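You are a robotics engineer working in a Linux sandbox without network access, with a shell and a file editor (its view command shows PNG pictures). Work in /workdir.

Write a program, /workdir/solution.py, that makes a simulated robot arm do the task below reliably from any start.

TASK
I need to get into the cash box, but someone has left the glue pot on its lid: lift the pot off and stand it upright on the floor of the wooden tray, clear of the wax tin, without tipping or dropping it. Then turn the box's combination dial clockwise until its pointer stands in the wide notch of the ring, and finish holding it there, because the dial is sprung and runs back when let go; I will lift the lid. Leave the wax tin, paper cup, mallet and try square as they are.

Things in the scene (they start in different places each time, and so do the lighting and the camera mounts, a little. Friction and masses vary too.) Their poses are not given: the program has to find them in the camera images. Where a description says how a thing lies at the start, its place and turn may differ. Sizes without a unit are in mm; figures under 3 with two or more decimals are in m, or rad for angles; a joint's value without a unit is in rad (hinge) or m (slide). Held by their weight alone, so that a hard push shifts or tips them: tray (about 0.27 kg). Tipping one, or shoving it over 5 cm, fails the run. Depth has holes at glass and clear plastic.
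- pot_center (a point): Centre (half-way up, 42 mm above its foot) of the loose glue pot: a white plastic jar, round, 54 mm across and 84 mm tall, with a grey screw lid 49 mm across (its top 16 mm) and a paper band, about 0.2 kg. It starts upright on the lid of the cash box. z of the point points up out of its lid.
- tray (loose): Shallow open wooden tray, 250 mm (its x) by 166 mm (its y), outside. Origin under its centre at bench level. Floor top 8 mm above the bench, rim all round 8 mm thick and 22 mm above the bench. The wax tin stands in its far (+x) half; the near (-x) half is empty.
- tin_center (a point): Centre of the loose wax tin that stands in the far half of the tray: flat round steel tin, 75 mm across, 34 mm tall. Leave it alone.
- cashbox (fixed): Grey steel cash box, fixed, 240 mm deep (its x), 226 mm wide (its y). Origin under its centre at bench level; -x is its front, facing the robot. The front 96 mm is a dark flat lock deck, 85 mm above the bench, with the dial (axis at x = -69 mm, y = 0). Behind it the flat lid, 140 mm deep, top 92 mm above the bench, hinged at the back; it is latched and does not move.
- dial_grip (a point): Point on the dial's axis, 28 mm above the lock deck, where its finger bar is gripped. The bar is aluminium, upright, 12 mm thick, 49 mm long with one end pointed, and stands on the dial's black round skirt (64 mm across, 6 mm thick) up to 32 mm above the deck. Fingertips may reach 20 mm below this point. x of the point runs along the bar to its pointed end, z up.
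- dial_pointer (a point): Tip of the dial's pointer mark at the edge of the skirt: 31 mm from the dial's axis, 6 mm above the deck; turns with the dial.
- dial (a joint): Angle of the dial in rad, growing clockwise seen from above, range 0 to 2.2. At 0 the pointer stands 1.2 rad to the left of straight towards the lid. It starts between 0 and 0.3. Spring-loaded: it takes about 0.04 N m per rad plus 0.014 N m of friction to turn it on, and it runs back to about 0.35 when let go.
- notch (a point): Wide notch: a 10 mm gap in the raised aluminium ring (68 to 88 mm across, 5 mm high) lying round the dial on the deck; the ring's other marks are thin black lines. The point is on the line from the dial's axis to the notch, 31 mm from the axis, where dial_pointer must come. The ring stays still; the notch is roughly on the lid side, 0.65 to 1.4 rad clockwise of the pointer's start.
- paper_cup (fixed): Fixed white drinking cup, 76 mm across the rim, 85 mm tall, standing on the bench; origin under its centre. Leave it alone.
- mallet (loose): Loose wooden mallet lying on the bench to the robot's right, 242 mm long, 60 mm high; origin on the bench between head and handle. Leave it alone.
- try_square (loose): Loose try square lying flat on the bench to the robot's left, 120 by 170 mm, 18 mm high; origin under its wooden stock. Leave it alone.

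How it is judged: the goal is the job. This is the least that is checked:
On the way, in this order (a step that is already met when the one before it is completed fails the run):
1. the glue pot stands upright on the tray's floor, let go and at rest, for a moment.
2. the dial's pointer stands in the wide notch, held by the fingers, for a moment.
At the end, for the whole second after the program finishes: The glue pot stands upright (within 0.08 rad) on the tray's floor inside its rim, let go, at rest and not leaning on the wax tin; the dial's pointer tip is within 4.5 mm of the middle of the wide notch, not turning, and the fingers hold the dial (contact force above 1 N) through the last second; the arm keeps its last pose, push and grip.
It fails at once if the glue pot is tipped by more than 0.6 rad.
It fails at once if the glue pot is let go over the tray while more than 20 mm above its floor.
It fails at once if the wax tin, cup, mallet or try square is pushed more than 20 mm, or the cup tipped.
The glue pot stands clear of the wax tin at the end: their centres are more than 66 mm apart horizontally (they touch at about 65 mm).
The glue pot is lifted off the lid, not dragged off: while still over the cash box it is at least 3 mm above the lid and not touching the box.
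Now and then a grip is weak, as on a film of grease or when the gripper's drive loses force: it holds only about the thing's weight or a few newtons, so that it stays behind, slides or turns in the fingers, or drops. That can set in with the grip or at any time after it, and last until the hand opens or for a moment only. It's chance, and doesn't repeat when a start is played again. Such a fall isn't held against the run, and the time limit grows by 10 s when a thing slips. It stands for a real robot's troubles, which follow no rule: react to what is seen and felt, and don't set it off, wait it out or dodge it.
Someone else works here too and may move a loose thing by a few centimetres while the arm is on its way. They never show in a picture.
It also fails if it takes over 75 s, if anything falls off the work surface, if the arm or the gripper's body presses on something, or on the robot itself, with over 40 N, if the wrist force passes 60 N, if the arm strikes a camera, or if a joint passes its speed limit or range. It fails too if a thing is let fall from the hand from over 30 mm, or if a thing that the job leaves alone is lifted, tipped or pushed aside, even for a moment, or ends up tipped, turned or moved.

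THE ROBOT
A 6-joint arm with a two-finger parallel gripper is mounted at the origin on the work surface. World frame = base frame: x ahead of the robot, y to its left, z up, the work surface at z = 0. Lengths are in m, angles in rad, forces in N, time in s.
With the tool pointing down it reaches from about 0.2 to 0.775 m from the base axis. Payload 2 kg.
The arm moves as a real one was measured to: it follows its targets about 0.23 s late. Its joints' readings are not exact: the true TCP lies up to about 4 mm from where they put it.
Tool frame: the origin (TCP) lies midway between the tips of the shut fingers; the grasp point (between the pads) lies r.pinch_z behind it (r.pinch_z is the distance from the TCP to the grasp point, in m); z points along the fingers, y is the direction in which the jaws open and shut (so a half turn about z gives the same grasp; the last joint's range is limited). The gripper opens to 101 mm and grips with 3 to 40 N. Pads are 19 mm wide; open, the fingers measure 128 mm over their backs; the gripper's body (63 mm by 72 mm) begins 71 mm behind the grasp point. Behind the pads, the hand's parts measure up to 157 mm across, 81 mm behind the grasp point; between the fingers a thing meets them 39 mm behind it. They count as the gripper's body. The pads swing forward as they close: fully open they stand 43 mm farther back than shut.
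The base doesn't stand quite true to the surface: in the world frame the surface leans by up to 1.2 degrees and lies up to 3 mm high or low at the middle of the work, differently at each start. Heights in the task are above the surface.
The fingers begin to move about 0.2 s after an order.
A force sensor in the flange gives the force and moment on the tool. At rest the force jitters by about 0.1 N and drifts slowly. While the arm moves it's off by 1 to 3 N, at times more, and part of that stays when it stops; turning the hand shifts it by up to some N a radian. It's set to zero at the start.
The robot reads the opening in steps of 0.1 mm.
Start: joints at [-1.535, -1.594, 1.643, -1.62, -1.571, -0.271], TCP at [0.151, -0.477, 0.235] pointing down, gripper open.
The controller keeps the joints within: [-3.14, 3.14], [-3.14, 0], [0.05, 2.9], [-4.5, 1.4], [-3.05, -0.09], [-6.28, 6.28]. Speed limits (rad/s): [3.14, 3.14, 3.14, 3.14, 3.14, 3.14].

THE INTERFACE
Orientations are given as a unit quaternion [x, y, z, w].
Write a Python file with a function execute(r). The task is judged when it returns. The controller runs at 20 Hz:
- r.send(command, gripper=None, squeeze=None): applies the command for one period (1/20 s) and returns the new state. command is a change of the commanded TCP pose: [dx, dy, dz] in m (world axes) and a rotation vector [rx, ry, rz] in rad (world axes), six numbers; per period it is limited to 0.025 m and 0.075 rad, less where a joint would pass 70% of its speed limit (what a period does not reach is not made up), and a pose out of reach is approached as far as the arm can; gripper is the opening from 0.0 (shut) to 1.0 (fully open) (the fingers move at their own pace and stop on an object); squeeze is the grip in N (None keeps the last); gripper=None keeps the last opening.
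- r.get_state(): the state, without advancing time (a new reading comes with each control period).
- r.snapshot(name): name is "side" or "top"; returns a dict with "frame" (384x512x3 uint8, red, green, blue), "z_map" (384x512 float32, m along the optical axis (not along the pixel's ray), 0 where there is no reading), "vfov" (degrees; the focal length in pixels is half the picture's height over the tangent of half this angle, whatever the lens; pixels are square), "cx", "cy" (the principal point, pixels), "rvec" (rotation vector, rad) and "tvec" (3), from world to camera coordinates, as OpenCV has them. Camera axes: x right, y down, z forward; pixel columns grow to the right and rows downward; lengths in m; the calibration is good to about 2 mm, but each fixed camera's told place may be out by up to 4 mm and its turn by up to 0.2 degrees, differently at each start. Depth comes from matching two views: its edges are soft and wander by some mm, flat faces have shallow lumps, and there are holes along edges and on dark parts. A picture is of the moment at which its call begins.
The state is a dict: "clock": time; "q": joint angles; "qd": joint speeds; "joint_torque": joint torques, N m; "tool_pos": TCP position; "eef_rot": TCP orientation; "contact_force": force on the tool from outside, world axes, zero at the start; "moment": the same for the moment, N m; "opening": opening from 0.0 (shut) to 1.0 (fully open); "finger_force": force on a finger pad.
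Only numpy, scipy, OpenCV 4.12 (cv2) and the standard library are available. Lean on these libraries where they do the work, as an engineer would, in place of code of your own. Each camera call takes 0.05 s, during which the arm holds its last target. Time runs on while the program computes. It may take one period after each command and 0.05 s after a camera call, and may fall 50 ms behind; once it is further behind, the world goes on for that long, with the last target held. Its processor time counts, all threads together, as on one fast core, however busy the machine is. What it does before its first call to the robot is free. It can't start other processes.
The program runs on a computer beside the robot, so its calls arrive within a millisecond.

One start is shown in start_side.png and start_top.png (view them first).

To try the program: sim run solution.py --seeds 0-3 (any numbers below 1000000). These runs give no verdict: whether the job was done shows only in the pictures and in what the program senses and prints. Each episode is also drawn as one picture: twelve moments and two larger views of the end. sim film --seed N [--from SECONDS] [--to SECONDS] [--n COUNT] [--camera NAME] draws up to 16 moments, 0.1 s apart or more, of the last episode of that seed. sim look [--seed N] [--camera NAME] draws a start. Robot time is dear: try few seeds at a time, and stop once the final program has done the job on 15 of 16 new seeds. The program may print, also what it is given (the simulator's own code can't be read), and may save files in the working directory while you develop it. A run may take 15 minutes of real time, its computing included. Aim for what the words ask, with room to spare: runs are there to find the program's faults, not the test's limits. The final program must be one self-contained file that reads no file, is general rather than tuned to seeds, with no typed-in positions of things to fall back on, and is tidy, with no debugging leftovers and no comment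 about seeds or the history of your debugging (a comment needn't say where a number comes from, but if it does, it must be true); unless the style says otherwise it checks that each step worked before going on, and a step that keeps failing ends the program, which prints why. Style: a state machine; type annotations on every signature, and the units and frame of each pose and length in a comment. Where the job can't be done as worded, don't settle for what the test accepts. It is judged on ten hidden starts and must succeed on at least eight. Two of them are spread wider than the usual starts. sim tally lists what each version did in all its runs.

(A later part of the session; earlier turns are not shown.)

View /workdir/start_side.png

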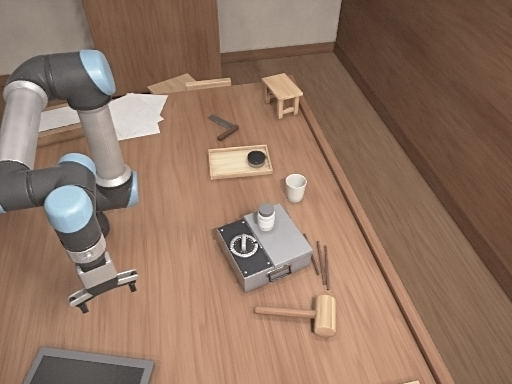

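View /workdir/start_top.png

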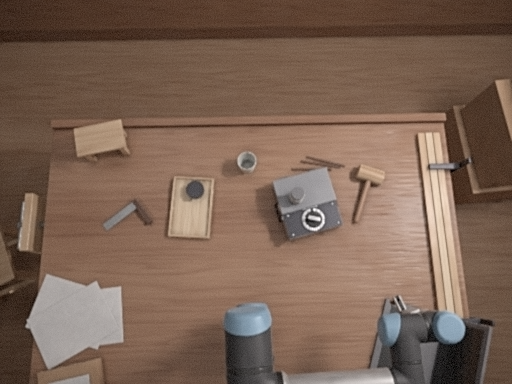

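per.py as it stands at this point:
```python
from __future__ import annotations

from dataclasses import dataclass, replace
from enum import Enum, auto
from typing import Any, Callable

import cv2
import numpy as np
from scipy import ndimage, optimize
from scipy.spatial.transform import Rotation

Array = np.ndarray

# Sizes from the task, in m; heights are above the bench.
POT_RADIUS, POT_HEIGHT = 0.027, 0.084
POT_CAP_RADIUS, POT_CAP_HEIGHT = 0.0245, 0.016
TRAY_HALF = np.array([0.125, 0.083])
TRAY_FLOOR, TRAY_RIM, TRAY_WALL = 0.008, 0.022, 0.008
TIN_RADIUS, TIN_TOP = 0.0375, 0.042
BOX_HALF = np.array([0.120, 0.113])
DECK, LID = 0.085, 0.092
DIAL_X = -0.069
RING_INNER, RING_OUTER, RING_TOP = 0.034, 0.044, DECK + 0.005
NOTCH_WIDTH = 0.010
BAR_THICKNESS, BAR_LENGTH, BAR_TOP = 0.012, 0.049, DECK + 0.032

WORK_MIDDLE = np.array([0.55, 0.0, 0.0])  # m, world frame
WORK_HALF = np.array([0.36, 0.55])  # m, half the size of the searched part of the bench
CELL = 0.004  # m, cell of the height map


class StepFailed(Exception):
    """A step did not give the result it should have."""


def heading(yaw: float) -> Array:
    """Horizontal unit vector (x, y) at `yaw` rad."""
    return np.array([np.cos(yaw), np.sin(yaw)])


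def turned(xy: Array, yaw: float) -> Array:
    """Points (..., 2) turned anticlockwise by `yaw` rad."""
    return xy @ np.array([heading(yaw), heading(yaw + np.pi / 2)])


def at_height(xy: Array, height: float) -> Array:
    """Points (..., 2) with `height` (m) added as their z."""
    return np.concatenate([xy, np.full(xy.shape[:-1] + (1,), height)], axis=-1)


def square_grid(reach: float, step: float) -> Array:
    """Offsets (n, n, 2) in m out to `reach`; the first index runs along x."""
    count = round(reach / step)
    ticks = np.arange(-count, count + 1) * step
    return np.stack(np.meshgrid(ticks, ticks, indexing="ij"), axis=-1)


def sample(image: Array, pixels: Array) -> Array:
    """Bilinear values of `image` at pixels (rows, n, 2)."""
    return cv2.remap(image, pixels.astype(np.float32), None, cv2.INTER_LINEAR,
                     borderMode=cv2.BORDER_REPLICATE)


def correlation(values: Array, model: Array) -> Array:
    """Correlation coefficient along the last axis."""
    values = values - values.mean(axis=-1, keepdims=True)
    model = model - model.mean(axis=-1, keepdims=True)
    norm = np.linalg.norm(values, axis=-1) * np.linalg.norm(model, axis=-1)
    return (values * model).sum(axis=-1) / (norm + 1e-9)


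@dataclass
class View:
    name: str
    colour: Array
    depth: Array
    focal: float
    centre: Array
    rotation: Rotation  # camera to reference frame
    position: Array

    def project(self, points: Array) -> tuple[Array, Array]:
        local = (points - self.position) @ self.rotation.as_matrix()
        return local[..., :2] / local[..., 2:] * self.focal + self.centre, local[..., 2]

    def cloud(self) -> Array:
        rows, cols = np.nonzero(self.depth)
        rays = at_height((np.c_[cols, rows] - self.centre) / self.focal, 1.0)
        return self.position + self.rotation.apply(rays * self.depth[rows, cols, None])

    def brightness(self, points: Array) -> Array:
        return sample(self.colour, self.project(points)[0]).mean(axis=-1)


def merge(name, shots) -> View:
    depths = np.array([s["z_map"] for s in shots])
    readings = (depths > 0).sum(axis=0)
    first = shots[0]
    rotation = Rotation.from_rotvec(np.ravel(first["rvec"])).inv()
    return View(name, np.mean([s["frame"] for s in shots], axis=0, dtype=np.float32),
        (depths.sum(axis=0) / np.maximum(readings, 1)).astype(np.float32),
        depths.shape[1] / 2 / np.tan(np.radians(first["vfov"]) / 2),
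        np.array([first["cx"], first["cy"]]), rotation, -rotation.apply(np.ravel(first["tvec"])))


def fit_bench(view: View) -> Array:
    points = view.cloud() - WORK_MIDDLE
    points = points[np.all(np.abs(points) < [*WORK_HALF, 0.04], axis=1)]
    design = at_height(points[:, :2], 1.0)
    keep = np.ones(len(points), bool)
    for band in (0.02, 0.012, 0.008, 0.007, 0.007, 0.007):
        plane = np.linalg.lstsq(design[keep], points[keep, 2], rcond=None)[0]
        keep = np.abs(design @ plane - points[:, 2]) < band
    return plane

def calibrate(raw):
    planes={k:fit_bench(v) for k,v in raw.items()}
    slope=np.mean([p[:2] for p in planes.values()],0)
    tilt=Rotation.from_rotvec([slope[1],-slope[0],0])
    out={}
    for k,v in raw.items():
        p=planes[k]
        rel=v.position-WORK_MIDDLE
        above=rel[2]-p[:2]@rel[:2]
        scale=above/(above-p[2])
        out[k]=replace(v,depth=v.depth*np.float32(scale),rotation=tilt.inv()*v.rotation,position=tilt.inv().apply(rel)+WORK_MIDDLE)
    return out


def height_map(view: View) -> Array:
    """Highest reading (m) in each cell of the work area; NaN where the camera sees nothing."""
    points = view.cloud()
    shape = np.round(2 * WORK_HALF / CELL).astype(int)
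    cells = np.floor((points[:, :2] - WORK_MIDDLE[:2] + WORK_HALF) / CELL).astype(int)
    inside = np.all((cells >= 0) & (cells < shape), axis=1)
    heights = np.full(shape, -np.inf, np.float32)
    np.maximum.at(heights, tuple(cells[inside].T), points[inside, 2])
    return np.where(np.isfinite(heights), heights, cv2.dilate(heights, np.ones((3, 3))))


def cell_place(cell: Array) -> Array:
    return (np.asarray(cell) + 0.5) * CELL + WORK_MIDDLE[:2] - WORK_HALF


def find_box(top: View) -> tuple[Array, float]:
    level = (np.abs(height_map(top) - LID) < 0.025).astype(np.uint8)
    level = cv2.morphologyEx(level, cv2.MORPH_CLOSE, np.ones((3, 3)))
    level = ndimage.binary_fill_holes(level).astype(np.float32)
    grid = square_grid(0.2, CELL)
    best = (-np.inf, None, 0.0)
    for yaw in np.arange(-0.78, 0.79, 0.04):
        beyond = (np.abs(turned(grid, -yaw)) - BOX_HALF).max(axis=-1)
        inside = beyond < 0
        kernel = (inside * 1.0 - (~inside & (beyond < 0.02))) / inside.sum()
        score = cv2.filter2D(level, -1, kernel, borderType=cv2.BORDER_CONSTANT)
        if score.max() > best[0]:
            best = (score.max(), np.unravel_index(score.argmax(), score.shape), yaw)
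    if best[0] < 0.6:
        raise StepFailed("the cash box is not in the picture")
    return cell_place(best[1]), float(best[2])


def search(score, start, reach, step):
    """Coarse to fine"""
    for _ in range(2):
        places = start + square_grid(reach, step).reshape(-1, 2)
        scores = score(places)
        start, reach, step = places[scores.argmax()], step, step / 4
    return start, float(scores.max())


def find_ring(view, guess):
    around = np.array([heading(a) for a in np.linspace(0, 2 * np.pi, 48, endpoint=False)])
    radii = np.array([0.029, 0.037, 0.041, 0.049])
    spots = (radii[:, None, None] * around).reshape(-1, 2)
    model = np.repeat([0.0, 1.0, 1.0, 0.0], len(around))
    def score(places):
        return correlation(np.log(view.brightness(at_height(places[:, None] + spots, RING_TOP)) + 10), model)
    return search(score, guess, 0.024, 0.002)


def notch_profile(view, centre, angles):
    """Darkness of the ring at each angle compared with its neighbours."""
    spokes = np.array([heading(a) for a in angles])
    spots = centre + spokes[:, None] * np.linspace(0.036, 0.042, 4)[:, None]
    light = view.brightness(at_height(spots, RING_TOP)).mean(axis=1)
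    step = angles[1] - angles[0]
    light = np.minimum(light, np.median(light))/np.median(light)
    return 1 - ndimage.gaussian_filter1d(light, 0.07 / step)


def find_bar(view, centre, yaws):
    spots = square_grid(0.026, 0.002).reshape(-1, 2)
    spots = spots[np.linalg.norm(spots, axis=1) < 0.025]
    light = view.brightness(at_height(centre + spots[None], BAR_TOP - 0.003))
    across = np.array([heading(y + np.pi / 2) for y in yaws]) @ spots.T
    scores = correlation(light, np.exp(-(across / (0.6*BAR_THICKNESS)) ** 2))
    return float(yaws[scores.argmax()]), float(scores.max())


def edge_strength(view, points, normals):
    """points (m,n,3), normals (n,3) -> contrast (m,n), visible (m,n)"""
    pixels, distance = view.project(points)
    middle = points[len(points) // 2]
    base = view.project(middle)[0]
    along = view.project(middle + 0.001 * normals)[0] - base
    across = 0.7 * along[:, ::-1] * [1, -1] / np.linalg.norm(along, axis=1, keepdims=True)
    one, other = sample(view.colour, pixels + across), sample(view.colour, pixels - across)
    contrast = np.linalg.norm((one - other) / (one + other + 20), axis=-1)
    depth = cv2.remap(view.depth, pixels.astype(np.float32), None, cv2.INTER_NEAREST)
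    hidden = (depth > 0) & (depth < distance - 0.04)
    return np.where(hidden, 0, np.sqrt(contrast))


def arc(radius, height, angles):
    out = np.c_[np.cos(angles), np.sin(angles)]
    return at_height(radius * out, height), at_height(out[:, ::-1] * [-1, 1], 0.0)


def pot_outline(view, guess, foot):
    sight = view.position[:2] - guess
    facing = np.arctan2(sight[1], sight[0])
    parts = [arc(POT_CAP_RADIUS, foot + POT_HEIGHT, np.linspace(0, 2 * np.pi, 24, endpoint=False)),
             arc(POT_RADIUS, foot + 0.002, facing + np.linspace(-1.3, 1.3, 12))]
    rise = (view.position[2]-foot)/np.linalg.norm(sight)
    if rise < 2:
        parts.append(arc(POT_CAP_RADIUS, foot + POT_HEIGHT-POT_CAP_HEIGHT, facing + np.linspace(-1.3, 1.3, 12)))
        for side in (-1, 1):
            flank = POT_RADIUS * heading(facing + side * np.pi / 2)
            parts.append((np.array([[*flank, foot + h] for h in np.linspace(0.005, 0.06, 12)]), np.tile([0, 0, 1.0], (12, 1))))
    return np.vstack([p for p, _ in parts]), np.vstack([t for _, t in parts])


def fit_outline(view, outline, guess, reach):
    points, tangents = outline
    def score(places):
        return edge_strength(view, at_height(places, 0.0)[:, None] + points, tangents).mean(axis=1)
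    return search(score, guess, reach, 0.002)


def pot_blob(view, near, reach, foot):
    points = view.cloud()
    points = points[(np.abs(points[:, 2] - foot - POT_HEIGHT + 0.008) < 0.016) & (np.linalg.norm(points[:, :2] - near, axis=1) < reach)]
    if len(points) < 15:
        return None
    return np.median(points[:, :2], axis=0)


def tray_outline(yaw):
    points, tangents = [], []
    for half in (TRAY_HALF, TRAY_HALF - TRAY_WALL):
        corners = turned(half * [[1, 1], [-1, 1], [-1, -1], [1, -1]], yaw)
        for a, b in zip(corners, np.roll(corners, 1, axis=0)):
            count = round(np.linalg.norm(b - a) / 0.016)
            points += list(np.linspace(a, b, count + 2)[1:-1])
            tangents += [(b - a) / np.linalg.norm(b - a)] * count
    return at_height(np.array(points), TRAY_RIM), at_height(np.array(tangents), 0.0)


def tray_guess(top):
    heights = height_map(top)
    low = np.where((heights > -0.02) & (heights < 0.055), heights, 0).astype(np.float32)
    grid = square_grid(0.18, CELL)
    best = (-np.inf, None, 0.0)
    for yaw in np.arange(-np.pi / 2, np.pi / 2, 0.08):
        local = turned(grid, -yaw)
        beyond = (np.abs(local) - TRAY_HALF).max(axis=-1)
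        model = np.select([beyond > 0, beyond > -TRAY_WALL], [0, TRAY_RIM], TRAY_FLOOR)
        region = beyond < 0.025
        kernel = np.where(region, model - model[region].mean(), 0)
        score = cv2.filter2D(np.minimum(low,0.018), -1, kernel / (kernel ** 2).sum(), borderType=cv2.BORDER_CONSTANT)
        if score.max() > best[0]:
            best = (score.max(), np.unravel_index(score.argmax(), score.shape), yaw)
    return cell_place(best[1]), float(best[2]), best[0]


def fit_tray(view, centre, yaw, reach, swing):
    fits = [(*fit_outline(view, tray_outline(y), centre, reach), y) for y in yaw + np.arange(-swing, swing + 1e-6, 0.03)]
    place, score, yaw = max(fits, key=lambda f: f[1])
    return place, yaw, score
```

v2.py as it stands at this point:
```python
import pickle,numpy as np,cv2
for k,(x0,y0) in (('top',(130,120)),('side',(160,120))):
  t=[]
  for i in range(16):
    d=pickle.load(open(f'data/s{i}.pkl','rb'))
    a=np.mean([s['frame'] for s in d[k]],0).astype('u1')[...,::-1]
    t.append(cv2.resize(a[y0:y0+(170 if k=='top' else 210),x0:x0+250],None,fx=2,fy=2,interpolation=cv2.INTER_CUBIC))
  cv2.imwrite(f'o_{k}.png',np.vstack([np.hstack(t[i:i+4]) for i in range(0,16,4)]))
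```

```bash
cd /workdir; cat > solution.py <<'E'
"""Move the glue pot from the cash box into the tray, then hold the box's dial in its notch.

Lengths are in m, angles in rad, forces in N and times in s. Unless a comment says otherwise,
poses are in the bench frame: the world frame, tilted about WORK_MIDDLE so that the bench is the
plane z = 0. A "place" is (x, y) in that frame, a "height" is z, and a "yaw" is a turn about z,
anticlockwise from x when seen from above.
"""
from __future__ import annotations

from collections import Counter
from dataclasses import dataclass, replace
from enum import Enum, auto
from typing import Any, Callable, Iterable, Optional

import cv2
import numpy as np
from scipy import ndimage
from scipy.spatial.transform import Rotation

Array = np.ndarray
Outline = tuple[Array, Array]  # points (n, 3) in m from a thing's place, and unit tangents (n, 3)

# The things, in m; heights are above the bench, except the pot's, which are above its foot.
POT_RADIUS, POT_HEIGHT = 0.027, 0.084
CAP_RADIUS, CAP_UNDERSIDE = 0.0245, 0.068
TRAY_HALF = np.array([0.125, 0.083])  # tray frame
TRAY_FLOOR, TRAY_RIM, TRAY_WALL = 0.008, 0.022, 0.008
TIN_RADIUS, TIN_TOP = 0.0375, 0.042
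BOX_HALF = np.array([0.120, 0.113])  # box frame
DIAL_X, LID_FRONT_X = -0.069, -0.022  # box frame
DECK, LID, RING_TOP, BAR_TOP = 0.085, 0.092, 0.090, 0.117
BAR_THICKNESS = 0.012
DIAL_ZERO, DIAL_REST = 1.2, 0.35  # rad: the pointer's yaw on the box at 0; the dial's angle let go

# The part of the bench that is searched.
WORK_MIDDLE = np.array([0.55, 0.0, 0.0])  # m, world and bench frame alike
WORK_HALF = np.array([0.36, 0.55])  # m
CELL = 0.004  # m, cell size of the height map

# The robot.
PERIOD = 0.05  # s
FULL_OPENING = 0.101  # m
SENSOR_LEVER = 0.32  # m, from the force sensor down to the pads
CRASH_FORCE, TOUCH_FORCE = 18.0, 4.5  # N
COMPLIANCE = np.array([1.8e-5, 1.8e-5, 1.0e-5])  # m given way per period and N, along x, y, z

# The plan.
POT_HAND_YAW = -np.pi / 2  # jaws along x, so that the side camera sees the pot between them
POT_HANG = 0.040  # m, from the TCP down to the foot of the gripped pot
CARRY_HEIGHT = 0.135  # m, the pot's foot on its way; clears the dial and the cup
TRAVEL_HEIGHT = 0.20  # m, TCP of the empty hand
DIAL_GRIP_HEIGHT = DECK + 0.016  # m, TCP
DIAL_OPENING = 0.058  # m, wide enough for the bar to swing between the pads
POT_SQUEEZE, DIAL_SQUEEZE, FEELING_SQUEEZE, FULL_SQUEEZE = 25.0, 25.0, 5.0, 40.0  # N
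MAX_FAILURES = 4  # of any one step


class StepFailed(Exception):
    """A step did not give the result it should have."""


# ---------------------------------------------------------------------------------- geometry

def heading(yaw: float | Array) -> Array:
    """Horizontal unit vectors (..., 2) at `yaw`."""
    return np.stack([np.cos(yaw), np.sin(yaw)], axis=-1)


def turned(xy: Array, yaw: float) -> Array:
    """Vectors (..., 2) turned anticlockwise by `yaw`."""
    return xy @ np.array([heading(yaw), heading(yaw + np.pi / 2)])


def at_height(xy: Array, height: float | Array) -> Array:
    """Places (..., 2) as points (..., 3) at `height`."""
    return np.concatenate([xy, np.broadcast_to(height, xy.shape[:-1])[..., None]], axis=-1)


def square_grid(reach: float, step: float) -> Array:
    """Offsets (n, n, 2) in m, out to `reach` along x (first index) and y (second index)."""
    count = round(reach / step)
    ticks = np.arange(-count, count + 1) * step
    return np.stack(np.meshgrid(ticks, ticks, indexing="ij"), axis=-1)


def best_place(score: Callable[[Array], Array], guess: Array, reach: float,
               step: float) -> tuple[Array, float]:
    """The place near `guess` with the highest score, and that score: a coarse, then a fine grid."""
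    for grid in (square_grid(reach, step), square_grid(step, step / 5)):
        places = guess + grid.reshape(-1, 2)
        scores = score(places)
        guess = places[scores.argmax()]
    return guess, float(scores.max())


def correlation(values: Array, model: Array) -> Array:
    """Correlation coefficients along the last axis."""
    values = values - values.mean(axis=-1, keepdims=True)
    model = model - model.mean(axis=-1, keepdims=True)
    norms = np.linalg.norm(values, axis=-1) * np.linalg.norm(model, axis=-1)
    return (values * model).sum(axis=-1) / (norms + 1e-9)


@dataclass(frozen=True)
class Rectangle:
    """Footprint of the box or the tray."""
    centre: Array  # m, place
    yaw: float  # rad
    half: Array  # m, half the size along its own x and y

    def local(self, places: Array) -> Array:
        """Places in the rectangle's own frame, m."""
        return turned(places - self.centre, -self.yaw)

    def inset(self, places: Array) -> Array:
        """How far inside the edge the places lie, m; negative outside."""
        return (self.half - np.abs(self.local(places))).min(axis=-1)


# ----------------------------------------------------------------------------------- cameras

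@dataclass(frozen=True)
class View:
    """The mean of a few pictures from one camera."""
    colour: Array  # RGB, 0 to 255
    depth: Array  # m along the optical axis, 0 without a reading
    focal: float  # pixels
    centre: Array  # pixels, principal point
    rotation: Rotation  # camera axes to the view's frame (world when taken, bench once corrected)
    position: Array  # m, in the view's frame

    def project(self, points: Array) -> tuple[Array, Array]:
        """Pixels (..., 2) of points (..., 3), and their depths in m."""
        local = (points - self.position) @ self.rotation.as_matrix()
        pixels = local[..., :2] / local[..., 2:] * self.focal + self.centre
        return pixels.astype(np.float32), local[..., 2]

    def cloud(self) -> Array:
        """The depth readings as points (n, 3)."""
        rows, cols = np.nonzero(self.depth)
        rays = at_height((np.c_[cols, rows] - self.centre) / self.focal, 1.0)
        return self.position + self.rotation.apply(rays * self.depth[rows, cols, None])

    def colour_at(self, pixels: Array) -> Array:
        """Interpolated colours at pixels (m, n, 2)."""
        return cv2.remap(self.colour, pixels, None, cv2.INTER_LINEAR,
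                         borderMode=cv2.BORDER_REPLICATE)

    def brightness(self, points: Array) -> Array:
        """Grey values at points (m, n, 3)."""
        return self.colour_at(self.project(points)[0]).mean(axis=-1)

    def depth_gap(self, points: Array) -> Array:
        """How far the seen surface lies behind points (m, n, 3), m; NaN without a reading."""
        pixels, depths = self.project(points)
        seen = cv2.remap(self.depth, pixels, None, cv2.INTER_NEAREST)
        return np.where(seen > 0, seen - depths, np.nan)

    def edge_score(self, outline: Outline, origins: Array) -> Array:
        """Mean colour contrast across an outline put at each of origins (m, 3).

        Parts that are hidden behind something else count as a faint edge.
        """
        shape, tangents = outline
        middle = shape + origins[len(origins) // 2]
        along = self.project(middle + 0.002 * tangents)[0] - self.project(middle)[0]
        across = along[:, ::-1] * np.float32([0.7, -0.7]) / np.linalg.norm(along, axis=1)[:, None]
        points = origins[:, None] + shape
        pixels = self.project(points)[0]
        one, other = self.colour_at(pixels + across), self.colour_at(pixels - across)
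        contrast = np.sqrt(np.linalg.norm((one - other) / (one + other + 20), axis=-1))
        return np.where(self.depth_gap(points) < -0.04, 0.15, contrast).mean(axis=1)

    def surface_score(self, shape: Array, origins: Array) -> Array:
        """Share of the surface points (n, 3), put at each of origins (m, 3), that depth confirms."""
        gaps = self.depth_gap(origins[:, None] + shape)
        return np.nan_to_num(np.exp(-(gaps / 0.02) ** 2), nan=0.5).mean(axis=1)


def take_view(r: Any, name: str, count: int) -> View:
    """Average `count` pictures; the view is in the world frame."""
    shots = [r.snapshot(name) for _ in range(count)]
    depths = np.array([shot["z_map"] for shot in shots])
    readings = np.maximum((depths > 0).sum(axis=0), 1)
    rotation = Rotation.from_rotvec(np.ravel(shots[0]["rvec"])).inv()
    return View(colour=np.mean([shot["frame"] for shot in shots], axis=0, dtype=np.float32),
                depth=(depths.sum(axis=0) / readings).astype(np.float32),
                focal=depths.shape[1] / 2 / np.tan(np.radians(shots[0]["vfov"]) / 2),
                centre=np.array([shots[0]["cx"], shots[0]["cy"]]),
                rotation=rotation, position=-rotation.apply(np.ravel(shots[0]["tvec"])))


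def fit_bench(view: View) -> Array:
    """The bench in a world-frame view: its slopes along x and y, and its z (m) at WORK_MIDDLE."""
    points = view.cloud() - WORK_MIDDLE
    points = points[np.all(np.abs(points) < [*WORK_HALF, 0.04], axis=1)]
    if len(points) < 1000:
        raise StepFailed("the bench is not in the picture")
    design = at_height(points[:, :2], 1.0)
    keep = np.ones(len(points), bool)
    for band in (0.02, 0.012, 0.008, 0.007, 0.007, 0.007):  # m
        plane = np.linalg.lstsq(design[keep], points[keep, 2], rcond=None)[0]
        keep = np.abs(design @ plane - points[:, 2]) < band
    return plane


class Cameras:
    """Gives views in the bench frame, corrected by what the first pictures show."""

    def __init__(self, r: Any) -> None:
        self.r = r
        self.first = {name: take_view(r, name, 4) for name in ("top", "side")}  # world frame
        planes = {name: fit_bench(view) for name, view in self.first.items()}
        slope = np.mean([plane[:2] for plane in planes.values()], axis=0)
        self.tilt = Rotation.from_rotvec([slope[1], -slope[0], 0.0])  # bench axes to world axes
        self.shift = {name: np.zeros(3) for name in planes}  # m, added to each camera's position
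        # Depth is less exact than the bench's nominal height, so it is scaled to fit that.
        self.depth_scale = {}
        for name, plane in planes.items():
            above = (self.first[name].position - WORK_MIDDLE) @ [-plane[0], -plane[1], 1.0]
            self.depth_scale[name] = np.float32(above / (above - plane[2]))

    def corrected(self, name: str, view: View) -> View:
        """A world-frame view in the bench frame."""
        position = self.tilt.inv().apply(view.position - WORK_MIDDLE) + WORK_MIDDLE
        return replace(view, depth=view.depth * self.depth_scale[name],
                       rotation=self.tilt.inv() * view.rotation,
                       position=position + self.shift[name])

    def first_views(self) -> dict[str, View]:
        return {name: self.corrected(name, view) for name, view in self.first.items()}

    def look(self, name: str) -> View:
        return self.corrected(name, take_view(self.r, name, 2))

    def agree_on(self, places: dict[str, Array]) -> Array:
        """Shift the cameras so that they put one landmark at the same place; return that place."""
        common = 0.6 * places["top"] + 0.4 * places["side"]
        for name, place in places.items():
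            self.shift[name] += at_height(common - place, 0.0)
        return common


# ---------------------------------------------------------------------------- finding things

def height_map(view: View) -> Array:
    """Highest reading (m) in each cell of the searched area; -inf where there is none."""
    points = view.cloud()
    shape = np.round(2 * WORK_HALF / CELL).astype(int)
    cells = np.floor((points[:, :2] - WORK_MIDDLE[:2] + WORK_HALF) / CELL).astype(int)
    inside = np.all((cells >= 0) & (cells < shape), axis=1)
    heights = np.full(shape, -np.inf, np.float32)
    np.maximum.at(heights, tuple(cells[inside].T), points[inside, 2])
    return np.where(np.isfinite(heights), heights, cv2.dilate(heights, np.ones((3, 3))))


def match_rectangle(image: Array, half: Array, profile: Callable[[Array], Array],
                    yaws: Array) -> tuple[Rectangle, float]:
    """Best match in a map of the searched area, scored 1 if perfect.

    `profile` gives the expected value for each distance (m) inside the rectangle's edge.
    """
    grid = square_grid(0.2, CELL)
    matches = []
    for yaw in yaws:
        inset = Rectangle(np.zeros(2), yaw, half).inset(grid)
        model, region = profile(inset), inset > -0.025
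        kernel = np.where(region, model - model[region].mean(), 0.0)
        scores = cv2.filter2D(image.astype(np.float32), -1, kernel / np.sum(kernel ** 2),
                              borderType=cv2.BORDER_CONSTANT)
        cell = np.array(np.unravel_index(scores.argmax(), scores.shape))
        centre = (cell + 0.5) * CELL + WORK_MIDDLE[:2] - WORK_HALF
        matches.append((Rectangle(centre, float(yaw), half), float(scores.max())))
    return max(matches, key=lambda match: match[1])


def find_ring(view: View, box: Rectangle) -> tuple[Array, float]:
    """Place of the dial's axis, from the bright ring on the dark deck, and the match's score."""
    around = heading(np.linspace(0, 2 * np.pi, 48, endpoint=False))
    radii = np.array([0.029, 0.037, 0.041, 0.049])  # m: skirt, ring, ring, deck
    spots = (radii[:, None, None] * around).reshape(-1, 2)
    model = np.repeat([0.0, 1.0, 1.0, 0.0], len(around))

    def score(places: Array) -> Array:
        light = view.brightness(at_height(places[:, None] + spots, RING_TOP))
        return correlation(np.log(light + 10), model)

    return best_place(score, box.centre + DIAL_X * heading(box.yaw), 0.024, 0.002)


def find_box(top: View) -> Rectangle:
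    """The box from its height; it is nearly square, so the ring tells which side is the front."""
    level = ndimage.binary_fill_holes(np.abs(height_map(top) - LID) < 0.025)
    box, score = match_rectangle(level, BOX_HALF, lambda inset: 1.0 * (inset > 0),
                                 np.arange(-np.pi / 4, np.pi / 4, 0.04))
    if score < 0.5:
        raise StepFailed("the cash box is not to be seen")
    options = [replace(box, yaw=box.yaw + turn) for turn in (0.0, np.pi / 2, -np.pi / 2)]
    return max(options, key=lambda option: find_ring(top, option)[1])


def find_notch(views: Iterable[View], axis: Array, box: Rectangle) -> float:
    """Yaw from the dial's axis to the wide notch: the ring's darkest stretch on the lid side."""
    step = 0.005  # rad
    yaws = box.yaw + np.arange(-0.8, 0.8, step)
    spots = axis + heading(yaws)[:, None] * np.linspace(0.036, 0.042, 4)[:, None]
    darkness = []
    for view in views:
        light = view.brightness(at_height(spots, RING_TOP)).mean(axis=1)
        dimming = np.maximum(1 - light / np.median(light), 0)
        darkness.append(ndimage.gaussian_filter1d(dimming, 0.07 / step))
    mean = np.mean(darkness, axis=0)
    if mean.max() < 0.12:
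        raise StepFailed("the ring's notch is not to be seen")
    return float(yaws[mean.argmax()])


def find_bar(top: View, axis: Array, box: Rectangle) -> float:
    """Yaw of the pointed end of the bright bar on the dial's black skirt."""
    yaws = box.yaw + DIAL_ZERO - np.arange(-0.3, 0.8, 0.01)
    spots = square_grid(0.026, 0.002).reshape(-1, 2)
    spots = spots[np.linalg.norm(spots, axis=1) < 0.025]
    light = top.brightness(at_height(axis + spots[None], BAR_TOP - 0.003))
    across = heading(yaws + np.pi / 2) @ spots.T
    scores = correlation(light, np.exp(-(across / (0.6 * BAR_THICKNESS)) ** 2))
    if scores.max() < 0.5:
        raise StepFailed("the dial's bar is not to be seen")
    return float(yaws[scores.argmax()])


def arc(radius: float, height: float, yaws: Array) -> Outline:
    return at_height(radius * heading(yaws), height), at_height(heading(yaws + np.pi / 2), 0.0)


def line(start: Array, end: Array, count: int) -> Outline:
    tangent = (end - start) / np.linalg.norm(end - start)
    return np.linspace(start, end, count + 2)[1:-1], np.tile(tangent, (count, 1))


def joined(parts: list[Outline]) -> Outline:
    return np.vstack([part[0] for part in parts]), np.vstack([part[1] for part in parts])


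def tray_outline(view: View, tray: Rectangle) -> Outline:
    """The rim's outer edge, and whichever of each wall's two feet the camera can see."""
    parts = []
    signs = np.array([[1, 1], [-1, 1], [-1, -1], [1, -1], [1, 1]])
    outer, inner = (turned(half * signs, tray.yaw) for half in (TRAY_HALF, TRAY_HALF - TRAY_WALL))
    for i in range(4):
        middle = (outer[i] + outer[i + 1]) / 2
        faces_camera = (view.position[:2] - tray.centre - middle) @ middle > 0
        foot = at_height(outer, 0.0) if faces_camera else at_height(inner, TRAY_FLOOR)
        for corners in (at_height(outer, TRAY_RIM), at_height(inner, TRAY_RIM), foot):
            parts.append(line(corners[i], corners[i + 1], 7))
    return joined(parts)


def fit_tray(views: list[View], guess: Rectangle, reach: float,
             swing: float) -> tuple[Rectangle, float]:
    """The tray by its edges, within `reach` (m) and `swing` (rad) of a guess, and its score."""
    def fit(yaw: float) -> tuple[Rectangle, float]:
        tray = replace(guess, yaw=yaw)
        outlines = [tray_outline(view, tray) for view in views]

        def score(places: Array) -> Array:
            return np.mean([view.edge_score(outline, at_height(places, 0.0))
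                            for view, outline in zip(views, outlines)], axis=0)

        centre, best = best_place(score, guess.centre, reach, 0.005)
        return replace(tray, centre=centre), best

    yaws = guess.yaw + np.linspace(-swing, swing, 2 * round(swing / 0.04) + 1)
    return max(map(fit, yaws), key=lambda result: result[1])


def find_tray(top: View, side: View) -> tuple[Rectangle, float]:
    """The tray anywhere on the bench, first by its height and then by its edges, and its score."""
    heights = height_map(top)
    low = np.where((heights > -0.02) & (heights < 0.055), np.minimum(heights, 0.018), 0.0)
    guess, _ = match_rectangle(
        low, TRAY_HALF,
        lambda inset: np.select([inset < 0, inset < TRAY_WALL], [0.0, TRAY_RIM], TRAY_FLOOR),
        np.arange(-np.pi / 2, np.pi / 2, 0.08))
    tray, score = fit_tray([top, side], guess, 0.03, 0.16)
    if score < 0.3:
        raise StepFailed("the tray is not to be seen")
    return tray, score


def find_tin(views: list[View], tray: Rectangle) -> Array:
    """Place of the wax tin: a round top standing above the tray's floor."""
    rim = arc(TIN_RADIUS, TIN_TOP, np.linspace(0, 2 * np.pi, 24, endpoint=False))
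    lid = rim[0][::2] * [0.6, 0.6, 1.0]

    def score(places: Array) -> Array:
        origins = at_height(places, 0.0)
        seen = sum(view.edge_score(rim, origins) * view.surface_score(lid, origins)
                   for view in views)
        return seen * (tray.inset(places) > TIN_RADIUS - 0.005)

    place, best = best_place(score, tray.centre, 0.11, 0.005)
    if best < 0.25:
        raise StepFailed("the wax tin is not to be seen in the tray")
    return place


def pot_score(view: View, feet: Array) -> Array:
    """How well an upright pot with its foot at each of the points (m, 3) explains the view."""
    sight = view.position - feet[len(feet) // 2]
    facing = np.arctan2(sight[1], sight[0])
    front = facing + np.linspace(-1.3, 1.3, 12)
    cap = arc(CAP_RADIUS, POT_HEIGHT, np.linspace(0, 2 * np.pi, 20, endpoint=False))
    edges = [cap, arc(POT_RADIUS, 0.002, front)]
    surface = [cap[0][::3] * [0.4, 0.4, 1.0]]
    if sight[2] < 2 * np.linalg.norm(sight[:2]):  # the camera sees the pot's side as well
        edges.append(arc(CAP_RADIUS, CAP_UNDERSIDE, front))
        for flank in POT_RADIUS * heading(facing + np.array([-np.pi / 2, np.pi / 2])):
            edges.append(line(at_height(flank, 0.0), at_height(flank, 0.06), 12))
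        surface += [arc(POT_RADIUS, height, front[4:8])[0] for height in (0.025, 0.05)]
    return view.edge_score(joined(edges), feet) * view.surface_score(np.vstack(surface), feet)


def free_spot(tray: Rectangle, tin: Array) -> Array:
    """The place on the tray's floor where the pot has the most room."""
    def room(places: Array) -> Array:
        return np.minimum(tray.inset(places) - TRAY_WALL,
                          np.linalg.norm(places - tin, axis=-1) - TIN_RADIUS)

    places = tray.centre + np.linspace(-0.08, 0.08, 81)[:, None] * heading(tray.yaw)
    rooms = room(places)
    if rooms.max() < POT_RADIUS + 0.01:
        raise StepFailed("there is no room for the pot in the tray")
    return places[rooms.argmax()]


# --------------------------------------------------------------------------------------- arm

class Arm:
    """Moves the hand in the bench frame, pointing straight down at the bench."""

    def __init__(self, r: Any, tilt: Rotation) -> None:
        self.r = r
        self.tilt = tilt  # bench axes to world axes
        self.state = r.get_state()
        self.target = self.position  # m, commanded TCP
        self.target_yaw = self.yaw  # rad, commanded yaw of the tool's x axis
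        self.target_rotation = Rotation.from_quat(self.state["eef_rot"])  # tool to world axes

    @property
    def position(self) -> Array:
        """Measured TCP, m."""
        return self.tilt.inv().apply(self.state["tool_pos"] - WORK_MIDDLE) + WORK_MIDDLE

    @property
    def yaw(self) -> float:
        """Measured yaw of the tool's x axis."""
        axis = (self.tilt.inv() * Rotation.from_quat(self.state["eef_rot"])).apply([1.0, 0, 0])
        return float(np.arctan2(axis[1], axis[0]))

    @property
    def opening(self) -> float:
        """Gap between the pads, m."""
        return self.state["opening"] * FULL_OPENING

    @property
    def grip_force(self) -> float:
        return self.state["finger_force"]

    @property
    def load(self) -> Array:
        """Force on the pads in N, world axes. Sideways it is read from the steadier moment."""
        moment = self.state["moment"]
        return np.array([-moment[1] / SENSOR_LEVER, moment[0] / SENSOR_LEVER,
                         self.state["contact_force"][2]])

    def step(self, target: Array, yaw: float, opening: Optional[float] = None,
             squeeze: Optional[float] = None) -> None:
        """Command a TCP (m), a yaw, and perhaps an opening (m) and a grip (N), for one period."""
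        shift = target - self.target
        shift *= min(1.0, 0.024 / (np.linalg.norm(shift) + 1e-12))
        rotation = self.tilt * Rotation.from_euler("xz", [np.pi, yaw])
        turn = (rotation * self.target_rotation.inv()).as_rotvec()
        self.state = self.r.send([*self.tilt.apply(shift), *turn], squeeze=squeeze,
                                 gripper=None if opening is None else opening / FULL_OPENING)
        self.target, self.target_yaw, self.target_rotation = self.target + shift, yaw, rotation

    def wait(self, seconds: float, opening: Optional[float] = None,
             squeeze: Optional[float] = None) -> Array:
        """Hold still; return the mean load (N) of the last few periods."""
        loads = []
        for _ in range(round(seconds / PERIOD)):
            self.step(self.target, self.target_yaw, opening, squeeze)
            loads.append(self.load)
        return np.mean(loads[-4:], axis=0)

    def halt(self, back_off: float = 0.0) -> None:
        """Stop `back_off` (m) above where the hand is now, taking back the command's lead."""
        here = self.position + [0.0, 0.0, back_off]
        for _ in range(6):
            self.step(here, self.target_yaw)

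    def move(self, place: Array, height: float, speed: float, yaw: Optional[float] = None,
             until: Callable[[], bool] = lambda: False) -> bool:
        """Go smoothly along a line at a mean `speed` (m/s). False if `until` cut the move short."""
        start, goal = self.target, at_height(place, height)
        start_yaw = self.target_yaw
        turn = 0.0 if yaw is None else yaw - start_yaw
        seconds = max(np.linalg.norm(goal - start) / speed + 0.3, abs(turn) / 0.7)
        phase = np.linspace(0, 1, round(seconds / PERIOD) + 1)[1:]
        shares = np.r_[(1 - np.cos(np.pi * phase)) / 2, np.ones(20)]
        self.state = self.r.get_state()
        unloaded = self.load
        for share in shares:
            self.step(start + share * (goal - start), start_yaw + share * turn)
            if np.linalg.norm(self.load - unloaded) > CRASH_FORCE:
                self.halt(back_off=0.003)
                raise StepFailed("the hand ran into something")
            if until():
                return False
            if share == 1 and np.linalg.norm(self.position - goal) < 0.0007:
                return True
        if np.linalg.norm(self.position - goal) > 0.004:
            self.target = self.position
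            raise StepFailed("the arm cannot get to its goal")
        return True

    def rise(self, height: float) -> None:
        """Go straight up to `height` (m), if the TCP is lower."""
        if self.target[2] < height - 0.001:
            self.move(self.target[:2], height, 0.15)

    def feel_down(self, lowest: float, speed: float) -> bool:
        """Creep down at `speed` (m/s) to a TCP height (m). True if something was touched first."""
        unloaded = self.wait(0.2)
        while self.position[2] > lowest + 0.0005 and self.target[2] > lowest - 0.006:
            self.step(self.target - [0.0, 0.0, speed * PERIOD], self.target_yaw)
            if self.load[2] - unloaded[2] > TOUCH_FORCE:
                self.halt()
                return True
        self.halt()
        return False

    def give_way(self, unloaded: Array, yaw: float, opening: Optional[float] = None,
                 squeeze: Optional[float] = None) -> None:
        """One period in which the hand yields to whatever load it has beyond `unloaded` (N)."""
        load = self.load - unloaded
        if np.linalg.norm(load) > 2 * CRASH_FORCE:
            raise StepFailed("the hand is jammed")
        self.step(self.target + np.clip(COMPLIANCE * load, -0.0005, 0.0005), yaw, opening, squeeze)

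    def open_to(self, opening: float) -> None:
        """Open the hand to `opening` (m) and wait for the fingers."""
        for _ in range(40):
            self.wait(PERIOD, opening)
            if abs(self.opening - opening) < 0.003:
                return
        raise StepFailed("the hand does not open")


# --------------------------------------------------------------------------------------- job

class State(Enum):
    SURVEY = auto()
    REACH_POT = auto()
    GRIP_POT = auto()
    LIFT_POT = auto()
    CARRY_POT = auto()
    SET_POT_DOWN = auto()
    RELEASE_POT = auto()
    SECURE_POT = auto()
    SEARCH_POT = auto()
    REACH_DIAL = auto()
    GRIP_DIAL = auto()
    TURN_DIAL = auto()
    HOLD_DIAL = auto()
    RELEASE_DIAL = auto()
    DONE = auto()


class Job:
    """The state machine. Each step checks its result and returns the next state."""

    cameras: Cameras
    arm: Arm
    box: Rectangle
    tray: Rectangle
    tray_score: float  # edge score of the tray in the side camera's clear view
    tin: Array  # m, place
    pot: Array  # m, the middle of its foot when last seen
    dial: Array  # m, place of the axis
    bar_yaw: float  # rad, the pointer while the dial is free
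    notch_yaw: float  # rad
    pot_offset: Array  # m, (x, y) from the TCP to the gripped pot, as the side camera has it
    hang: float  # m, from the TCP down to the gripped pot's foot
    grip_opening: float  # m, the gap between the pads when the grip was made
    unloaded: Array  # N, the load read just before the fingers closed on the dial
    goal_yaw: float  # rad, the hand's yaw with the pointer in the notch

    def __init__(self, r: Any) -> None:
        self.r = r

    def run(self) -> None:
        # For each state: its step, and the state to go to if that step fails.
        steps: dict[State, tuple[Callable[[], State], State]] = {
            State.SURVEY: (self.survey, State.SURVEY),
            State.REACH_POT: (self.reach_pot, State.SEARCH_POT),
            State.GRIP_POT: (self.grip_pot, State.SEARCH_POT),
            State.LIFT_POT: (self.lift_pot, State.SECURE_POT),
            State.CARRY_POT: (self.carry_pot, State.SECURE_POT),
            State.SET_POT_DOWN: (self.set_pot_down, State.SECURE_POT),
            State.RELEASE_POT: (self.release_pot, State.SEARCH_POT),
            State.SECURE_POT: (self.secure_pot, State.SECURE_POT),
            State.SEARCH_POT: (self.search_pot, State.SEARCH_POT),
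            State.REACH_DIAL: (self.reach_dial, State.REACH_DIAL),
            State.GRIP_DIAL: (self.grip_dial, State.RELEASE_DIAL),
            State.TURN_DIAL: (self.turn_dial, State.RELEASE_DIAL),
            State.HOLD_DIAL: (self.hold_dial, State.RELEASE_DIAL),
            State.RELEASE_DIAL: (self.release_dial, State.RELEASE_DIAL),
        }
        failures: Counter[State] = Counter()
        state = State.SURVEY
        while state is not State.DONE:
            step, fallback = steps[state]
            try:
                state = step()
            except StepFailed as reason:
                print(f"{self.r.get_state()['clock']:.1f} s, {state.name} failed: {reason}")
                failures[state] += 1
                if failures[state] >= MAX_FAILURES:
                    print(f"Giving up: {state.name} failed {MAX_FAILURES} times.")
                    return
                state = fallback
        print("Done: the pot stands in the tray and the dial is held in the notch.")

    # Seeing and feeling

    def support(self, places: Array) -> Array:
        """Height (m) of what a pot would stand on at each place."""
        on_box = self.box.inset(places) > 0
        on_lid = on_box & (self.box.local(places)[..., 0] > LID_FRONT_X)
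        return np.select([on_lid, on_box, self.tray.inset(places) > 0], [LID, DECK, TRAY_FLOOR], 0.0)

    def see_pot(self, views: list[View], near: Array, reach: float) -> Array:
        """The foot (m) of the pot standing upright within `reach` (m) of the place `near`."""
        def score(places: Array) -> Array:
            feet = at_height(places, self.support(places))
            return np.max([pot_score(view, feet) for view in views], axis=0)

        place, best = best_place(score, near, reach, 0.004)
        if best < 0.24:
            raise StepFailed("no upright pot is to be seen where it should be")
        return at_height(place, self.support(place))

    def see_hang(self, side: View) -> float:
        """How far (m) the gripped pot's foot is below the TCP."""
        hangs = POT_HANG + np.arange(-0.012, 0.045, 0.001)
        tcp = self.arm.position
        places = np.tile(tcp[:2] + self.pot_offset, (len(hangs), 1))
        scores = pot_score(side, at_height(places, tcp[2] - hangs))
        if scores.max() < 0.2:
            raise StepFailed("the pot is not upright in the hand")
        return float(hangs[scores.argmax()])

    def see_tray(self, views: list[View]) -> None:
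        """Follow the tray and the tin, which somebody may have moved."""
        self.tray, score = fit_tray(views[:1], self.tray, 0.01, 0.04)
        if score < 0.88 * self.tray_score:
            self.tray, score = fit_tray(views, self.tray, 0.07, 0.28)
            if score < 0.6 * self.tray_score:
                raise StepFailed("the tray is not to be seen")
        self.tin = find_tin(views, self.tray)

    def pot_is_placed(self) -> bool:
        """Whether the pot, as last seen, is on the tray's floor with room all round."""
        place = self.pot[:2]
        return bool(self.tray.inset(place) > TRAY_WALL + POT_RADIUS + 0.004
                    and np.linalg.norm(place - self.tin) > TIN_RADIUS + POT_RADIUS + 0.01)

    def grip_changed(self) -> bool:
        """Whether the gripped thing has moved between the pads."""
        return abs(self.arm.opening - self.grip_opening) > 0.001

    # The glue pot

    def survey(self) -> State:
        self.cameras = Cameras(self.r)
        views = self.cameras.first_views()
        self.box = find_box(views["top"])
        rings = {name: find_ring(view, self.box) for name, view in views.items()}
        if min(score for _, score in rings.values()) < 0.5:
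            raise StepFailed("the dial's ring is not to be seen")
        self.dial = self.cameras.agree_on({name: place for name, (place, _) in rings.items()})
        self.box = replace(self.box, centre=self.dial - DIAL_X * heading(self.box.yaw))

        views = self.cameras.first_views()
        top, side = views["top"], views["side"]
        self.notch_yaw = find_notch([top, side], self.dial, self.box)
        self.bar_yaw = find_bar(top, self.dial, self.box)
        if not 0.45 < self.bar_yaw - self.notch_yaw < 1.6:
            raise StepFailed("the notch is not where it can be, seen from the pointer")
        self.tray, _ = find_tray(top, side)
        self.tray_score = fit_tray([side], self.tray, 0.01, 0.04)[1]
        self.tin = find_tin([top, side], self.tray)
        self.pot = self.see_pot([side], self.box.centre, 0.15)
        self.arm = Arm(self.r, self.cameras.tilt)
        return State.REACH_POT

    def reach_pot(self) -> State:
        """Bring the open hand down round the pot, looking again after each move."""
        self.arm.rise(TRAVEL_HEIGHT)
        self.arm.move(self.pot[:2], TRAVEL_HEIGHT, 0.25, POT_HAND_YAW)
        for _ in range(5):
            self.pot = self.see_pot([self.cameras.look("side")], self.pot[:2], 0.08)
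            grip_height = self.pot[2] + POT_HANG
            if np.linalg.norm(self.pot[:2] - self.arm.target[:2]) > 0.004:
                self.arm.rise(grip_height + 0.02)
                self.arm.move(self.pot[:2], self.arm.target[2], 0.1)
            elif self.arm.target[2] > grip_height + 0.01:
                self.arm.move(self.pot[:2], grip_height + 0.005, 0.1)
                if self.arm.feel_down(grip_height, 0.01):
                    self.arm.rise(self.arm.target[2] + 0.006)
            else:
                return State.GRIP_POT
        raise StepFailed("the pot does not stay in one place")

    def grip_pot(self) -> State:
        self.arm.wait(0.5, 2 * POT_RADIUS + 0.018, FEELING_SQUEEZE)
        for opening in np.linspace(2 * POT_RADIUS + 0.018, 2 * POT_RADIUS - 0.008, 14):
            self.arm.wait(PERIOD, opening)
        self.arm.wait(0.6, 0.0, POT_SQUEEZE)
        self.grip_opening = self.arm.opening
        if abs(self.grip_opening - 2 * POT_RADIUS) > 0.004:
            raise StepFailed(f"the fingers closed to {1000 * self.grip_opening:.1f} mm")
        if self.arm.grip_force < POT_SQUEEZE / 2:
            raise StepFailed(f"the grip is only {self.arm.grip_force:.1f} N")
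        self.pot = self.see_pot([self.cameras.look("side")], self.pot[:2], 0.02)
        self.pot_offset = self.pot[:2] - self.arm.position[:2]
        self.hang = self.arm.position[2] - self.pot[2]
        return State.LIFT_POT

    def lift_pot(self) -> State:
        """Lift the pot a little, see that it has come along, then lift it clear."""
        for foot in (self.pot[2] + 0.015, CARRY_HEIGHT):
            self.move_pot(self.arm.target[:2], foot + self.hang, 0.08)
            slide = self.see_hang(self.cameras.look("side")) - self.hang
            if slide > 0.005:
                raise StepFailed(f"the pot slid {1000 * slide:.0f} mm in the fingers")
        return State.CARRY_POT

    def move_pot(self, place: Array, height: float, speed: float) -> None:
        """Move the TCP as Arm.move does, but stop if the pot slips."""
        if not self.arm.move(place, height, speed, until=self.grip_changed):
            self.arm.halt()
            raise StepFailed("the pot slipped in the fingers")

    def carry_pot(self) -> State:
        self.move_pot(free_spot(self.tray, self.tin), CARRY_HEIGHT + self.hang, 0.16)
        return State.SET_POT_DOWN

    def set_pot_down(self) -> State:
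        """Lower the pot in stages, looking at it and at the tray, until it meets the floor."""
        for foot in (TIN_TOP + 0.015, TRAY_FLOOR + 0.009):
            side = self.cameras.look("side")
            self.hang = self.see_hang(side)
            self.see_tray([side])
            spot = free_spot(self.tray, self.tin)
            if np.linalg.norm(spot - self.arm.target[:2]) > 0.01:
                self.move_pot(spot, self.arm.target[2], 0.1)
            self.move_pot(self.arm.target[:2], foot + self.hang, 0.07)
        if not self.arm.feel_down(TRAY_FLOOR + POT_HANG - 0.022, 0.008):
            raise StepFailed("the pot did not meet the tray's floor")
        self.hang = self.see_hang(self.cameras.look("side"))
        foot = self.arm.position[2] - self.hang
        if foot > TRAY_FLOOR + 0.008:
            raise StepFailed(f"the pot met something {1000 * foot:.0f} mm above the bench")
        return State.RELEASE_POT

    def release_pot(self) -> State:
        self.arm.open_to(FULL_OPENING)
        self.arm.rise(TRAVEL_HEIGHT)
        side = self.cameras.look("side")
        self.pot = self.see_pot([side], self.arm.target[:2], 0.05)
        return State.REACH_DIAL if self.pot_is_placed() else State.REACH_POT

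    def secure_pot(self) -> State:
        """After trouble with the pot in hand: stand it on the lid for a new grip, or go on."""
        self.arm.wait(0.3, 0.0, FULL_SQUEEZE)
        if self.arm.opening < 2 * CAP_RADIUS - 0.008:
            return State.SEARCH_POT
        self.grip_opening = self.arm.opening
        self.hang = self.see_hang(self.cameras.look("side"))
        place = self.arm.target[:2]
        beneath = self.support(place + arc(POT_RADIUS, 0.0, np.arange(8) * np.pi / 4)[0][:, :2])
        if np.all(beneath == LID):
            self.arm.move(place, min(self.arm.target[2], LID + self.hang + 0.009), 0.07)
            self.arm.feel_down(LID + POT_HANG - 0.008, 0.012)
            self.arm.open_to(FULL_OPENING)
            self.pot = at_height(place, LID)
            return State.REACH_POT
        self.arm.rise(max(beneath.max() + 0.02, TIN_TOP + 0.015) + self.hang)
        if self.tray.inset(place) > TRAY_WALL + POT_RADIUS:
            return State.SET_POT_DOWN
        self.arm.rise(CARRY_HEIGHT + self.hang)
        return State.CARRY_POT

    def search_pot(self) -> State:
        """Take the empty hand out of both cameras' way and look for everything loose again."""
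        self.arm.open_to(FULL_OPENING)
        self.arm.rise(TRAVEL_HEIGHT)
        near = (self.box.centre + self.tray.centre) / 2
        self.arm.move(0.32 * near / np.linalg.norm(near), TRAVEL_HEIGHT, 0.25)
        views = [self.cameras.look("side"), self.cameras.look("top")]
        self.see_tray(views)
        self.pot = self.see_pot(views, near, 0.3)
        return State.REACH_DIAL if self.pot_is_placed() else State.REACH_POT

    # The dial

    def reach_dial(self) -> State:
        """Bring the pads down on both sides of the bar."""
        self.arm.rise(TRAVEL_HEIGHT)
        self.arm.wait(PERIOD, DIAL_OPENING)
        yaw = self.bar_yaw + np.pi * round((self.arm.target_yaw - self.bar_yaw) / np.pi)
        self.goal_yaw = yaw - (self.bar_yaw - self.notch_yaw)
        self.arm.move(self.dial, TRAVEL_HEIGHT, 0.22, yaw)
        self.arm.move(self.dial, BAR_TOP, 0.1)
        if self.arm.feel_down(DIAL_GRIP_HEIGHT, 0.015):
            raise StepFailed("a finger landed on the dial")
        return State.GRIP_DIAL

    def grip_dial(self) -> State:
        """Close slowly and lightly, letting the bar centre the hand, then squeeze."""
        arm, yaw = self.arm, self.arm.target_yaw
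        self.unloaded = arm.wait(0.4, 0.034, FEELING_SQUEEZE)
        for opening in np.r_[np.linspace(0.034, 0.006, 30), np.zeros(30)]:
            arm.give_way(self.unloaded, yaw, opening)
            if arm.opening < BAR_THICKNESS + 0.0005:
                break
        for squeeze in np.r_[np.linspace(FEELING_SQUEEZE, DIAL_SQUEEZE, 8), [DIAL_SQUEEZE] * 8]:
            arm.give_way(self.unloaded, yaw, 0.0, squeeze)
        self.grip_opening = arm.opening
        if abs(self.grip_opening - BAR_THICKNESS) > 0.0018:
            raise StepFailed(f"the fingers closed to {1000 * self.grip_opening:.1f} mm")
        return State.TURN_DIAL

    def steer_dial(self, yaws: Array) -> None:
        """Turn the hand through `yaws`, one each period, yielding so that it follows the axis.

        While the pads lie flat on the bar, the pointer's yaw is the hand's; if the spring turns
        the bar between them, it forces them apart.
        """
        for yaw in yaws:
            self.arm.give_way(self.unloaded, yaw)
            if self.grip_changed():
                raise StepFailed("the bar turned in the fingers")
            if self.arm.grip_force < DIAL_SQUEEZE / 3:
                raise StepFailed(f"the grip fell to {self.arm.grip_force:.1f} N")

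    def turn_dial(self) -> State:
        start = self.arm.target_yaw
        phase = np.linspace(0, np.pi, round(abs(self.goal_yaw - start) / 0.45 / PERIOD) + 2)
        self.steer_dial(start + (self.goal_yaw - start) * (1 - np.cos(phase)) / 2)
        return State.HOLD_DIAL

    def hold_dial(self) -> State:
        self.steer_dial(np.full(round(1.0 / PERIOD), self.goal_yaw))
        miss = (self.arm.yaw - self.goal_yaw + np.pi) % (2 * np.pi) - np.pi
        if abs(miss) > 0.03:
            raise StepFailed(f"the hand stopped {miss:.2f} rad from the notch")
        return State.DONE

    def release_dial(self) -> State:
        """Let the dial run back and line the open hand up with it for a new grip."""
        self.arm.halt()
        self.arm.open_to(DIAL_OPENING)
        to_go = self.arm.target_yaw - self.goal_yaw
        at_rest = self.box.yaw + DIAL_ZERO - DIAL_REST - self.notch_yaw
        place = self.arm.target[:2]
        self.arm.move(place, DIAL_GRIP_HEIGHT, 0.05, self.goal_yaw + max(to_go, at_rest))
        return State.GRIP_DIAL


def execute(r: Any) -> None:
    Job(r).run()
E
cat > off.py <<'E'
import pickle,time,sys,glob,numpy as np
import solution as S
class R:
    def __init__(s,d): s.d=d;s.i=0
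    def snapshot(s,n): s.i+=1;return s.d[n][s.i%len(s.d[n])]
    def get_state(s): return dict(tool_pos=np.zeros(3),eef_rot=np.array([1.,0,0,0]),clock=0)
bp=S.best_place;last=[]
def spy(*a):
    o=bp(*a);last.append(o[1]);return o
S.best_place=spy
if __name__=='__main__':
 for i in range(16):
    j=S.Job(R(pickle.load(open(f'data/s{i}.pkl','rb'))));t=time.process_time();j.survey();t=time.process_time()-t
    V=j.cameras.first_views();sc=last[-2:]
    a,sa=S.fit_tray([V['side']],j.tray,.07,.28);b,sb=S.fit_tray([V['top']],j.tray,.03,.1)
    # best false pot
    pl=j.box.centre+S.square_grid(.35,.004).reshape(-1,2);pl=pl[np.linalg.norm(pl-j.pot[:2],axis=1)>.02];ft=S.at_height(pl,j.support(pl))
    fs=[S.pot_score(V[k],ft).max() for k in('side','top')];pt=S.best_place(lambda p:S.pot_score(V['top'],S.at_height(p,.092)),j.pot[:2],.02,.004)
    print(i,f'{t:.1f}s notch {j.notch_yaw-j.box.yaw:.2f} turn {j.bar_yaw-j.notch_yaw:.2f} tin {sc[0]:.2f}',(j.tray.local(j.tin)*1e3).round(),f'pot {sc[1]:.2f} top {pt[1]:.2f} false {fs[0]:.2f} {fs[1]:.2f}',(j.box.local(j.pot[:2])*1e3).round(),f'tray {sa:.2f} {sb:.2f}',((a.centre-b.centre)*1e3).round(),round(a.yaw-b.yaw,2),(j.tray.local(S.free_spot(j.tray,j.tin))*1e3).round())
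E
python3 off.py
```

```text
0 1.2s notch 0.21 turn 0.97 tin 0.89 [ 65. -23.] pot 0.38 top 0.28 false 0.18 0.13 [27. 29.] tray 0.43 0.48 [  0. -10.] 0.0 [-44.  -0.]
1 1.2s notch -0.03 turn 1.05 tin 1.12 [78. -7.] pot 0.43 top 0.28 false 0.18 0.15 [ 52. -10.] tray 0.39 0.43 [-1.  1.] 0.0 [-42.  -0.]
2 1.2s notch -0.01 turn 0.94 tin 1.05 [ 68. -26.] pot 0.38 top 0.30 false 0.18 0.24 [58. 58.] tray 0.39 0.47 [-14.  -6.] 0.0 [-42.  -0.]
3 1.2s notch 0.03 turn 0.88 tin 1.07 [65.  1.] pot 0.39 top 0.32 false 0.17 0.17 [49. 32.] tray 0.44 0.53 [1. 5.] 0.0 [-44.   0.]
4 1.2s notch 0.00 turn 1.15 tin 1.02 [ 64. -15.] pot 0.40 top 0.35 false 0.18 0.12 [ 57. -15.] tray 0.55 0.46 [-11.   3.] 0.0 [-44.   0.]
5 1.2s notch 0.02 turn 1.14 tin 1.15 [67.  7.] pot 0.42 top 0.41 false 0.15 0.11 [63. 47.] tray 0.41 0.45 [  0. -10.] 0.0 [-44.   0.]
6 1.1s notch -0.09 turn 1.23 tin 1.00 [68. -3.] pot 0.35 top 0.31 false 0.18 0.15 [44.  5.] tray 0.47 0.49 [1. 1.] 0.0 [-44.   0.]
7 1.2s notch -0.19 turn 1.35 tin 0.95 [62.  7.] pot 0.41 top 0.23 false 0.18 0.13 [66. 35.] tray 0.44 0.51 [  3. -10.] 0.0 [-46.   0.]
8 1.1s notch -0.11 turn 1.22 tin 0.96 [75.  4.] pot 0.43 top 0.31 false 0.17 0.13 [34. 38.] tray 0.42 0.51 [3. 4.] 0.0 [-40.   0.]
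9 1.1s notch 0.09 turn 1.02 tin 1.11 [66.  5.] pot 0.42 top 0.29 false 0.16 0.14 [ 34. -39.] tray 0.39 0.45 [-2. -4.] 0.0 [-44.  -0.]
10 1.1s notch 0.04 turn 0.89 tin 0.63 [ 69. -29.] pot 0.45 top 0.27 false 0.14 0.17 [57. 36.] tray 0.41 0.44 [-1. -5.] 0.0 [-42.  -0.]
11 1.2s notch -0.12 turn 1.04 tin 1.02 [ 63. -10.] pot 0.41 top 0.34 false 0.17 0.14 [37. -7.] tray 0.43 0.45 [1. 1.] 0.04 [-46.  -0.]
12 1.2s notch -0.18 turn 1.19 tin 1.10 [ 70. -17.] pot 0.34 top 0.36 false 0.15 0.18 [54. 59.] tray 0.38 0.44 [ 2. -6.] 0.0 [-42.  -0.]
13 1.2s notch 0.12 turn 0.78 tin 1.01 [68. 25.] pot 0.44 top 0.37 false 0.16 0.15 [55. -6.] tray 0.44 0.48 [ 1. -7.] 0.0 [-42.  -0.]
14 1.2s notch -0.19 turn 1.13 tin 1.03 [60.  7.] pot 0.32 top 0.32 false 0.16 0.14 [42. 33.] tray 0.40 0.42 [  3. -10.] 0.0 [-48.   0.]
15 1.2s notch 0.07 turn 0.87 tin 0.99 [62.  1.] pot 0.43 top 0.27 false 0.17 0.16 [ 63. -50.] tray 0.40 0.38 [ -1. -14.] 0.0 [-46.   0.]
```

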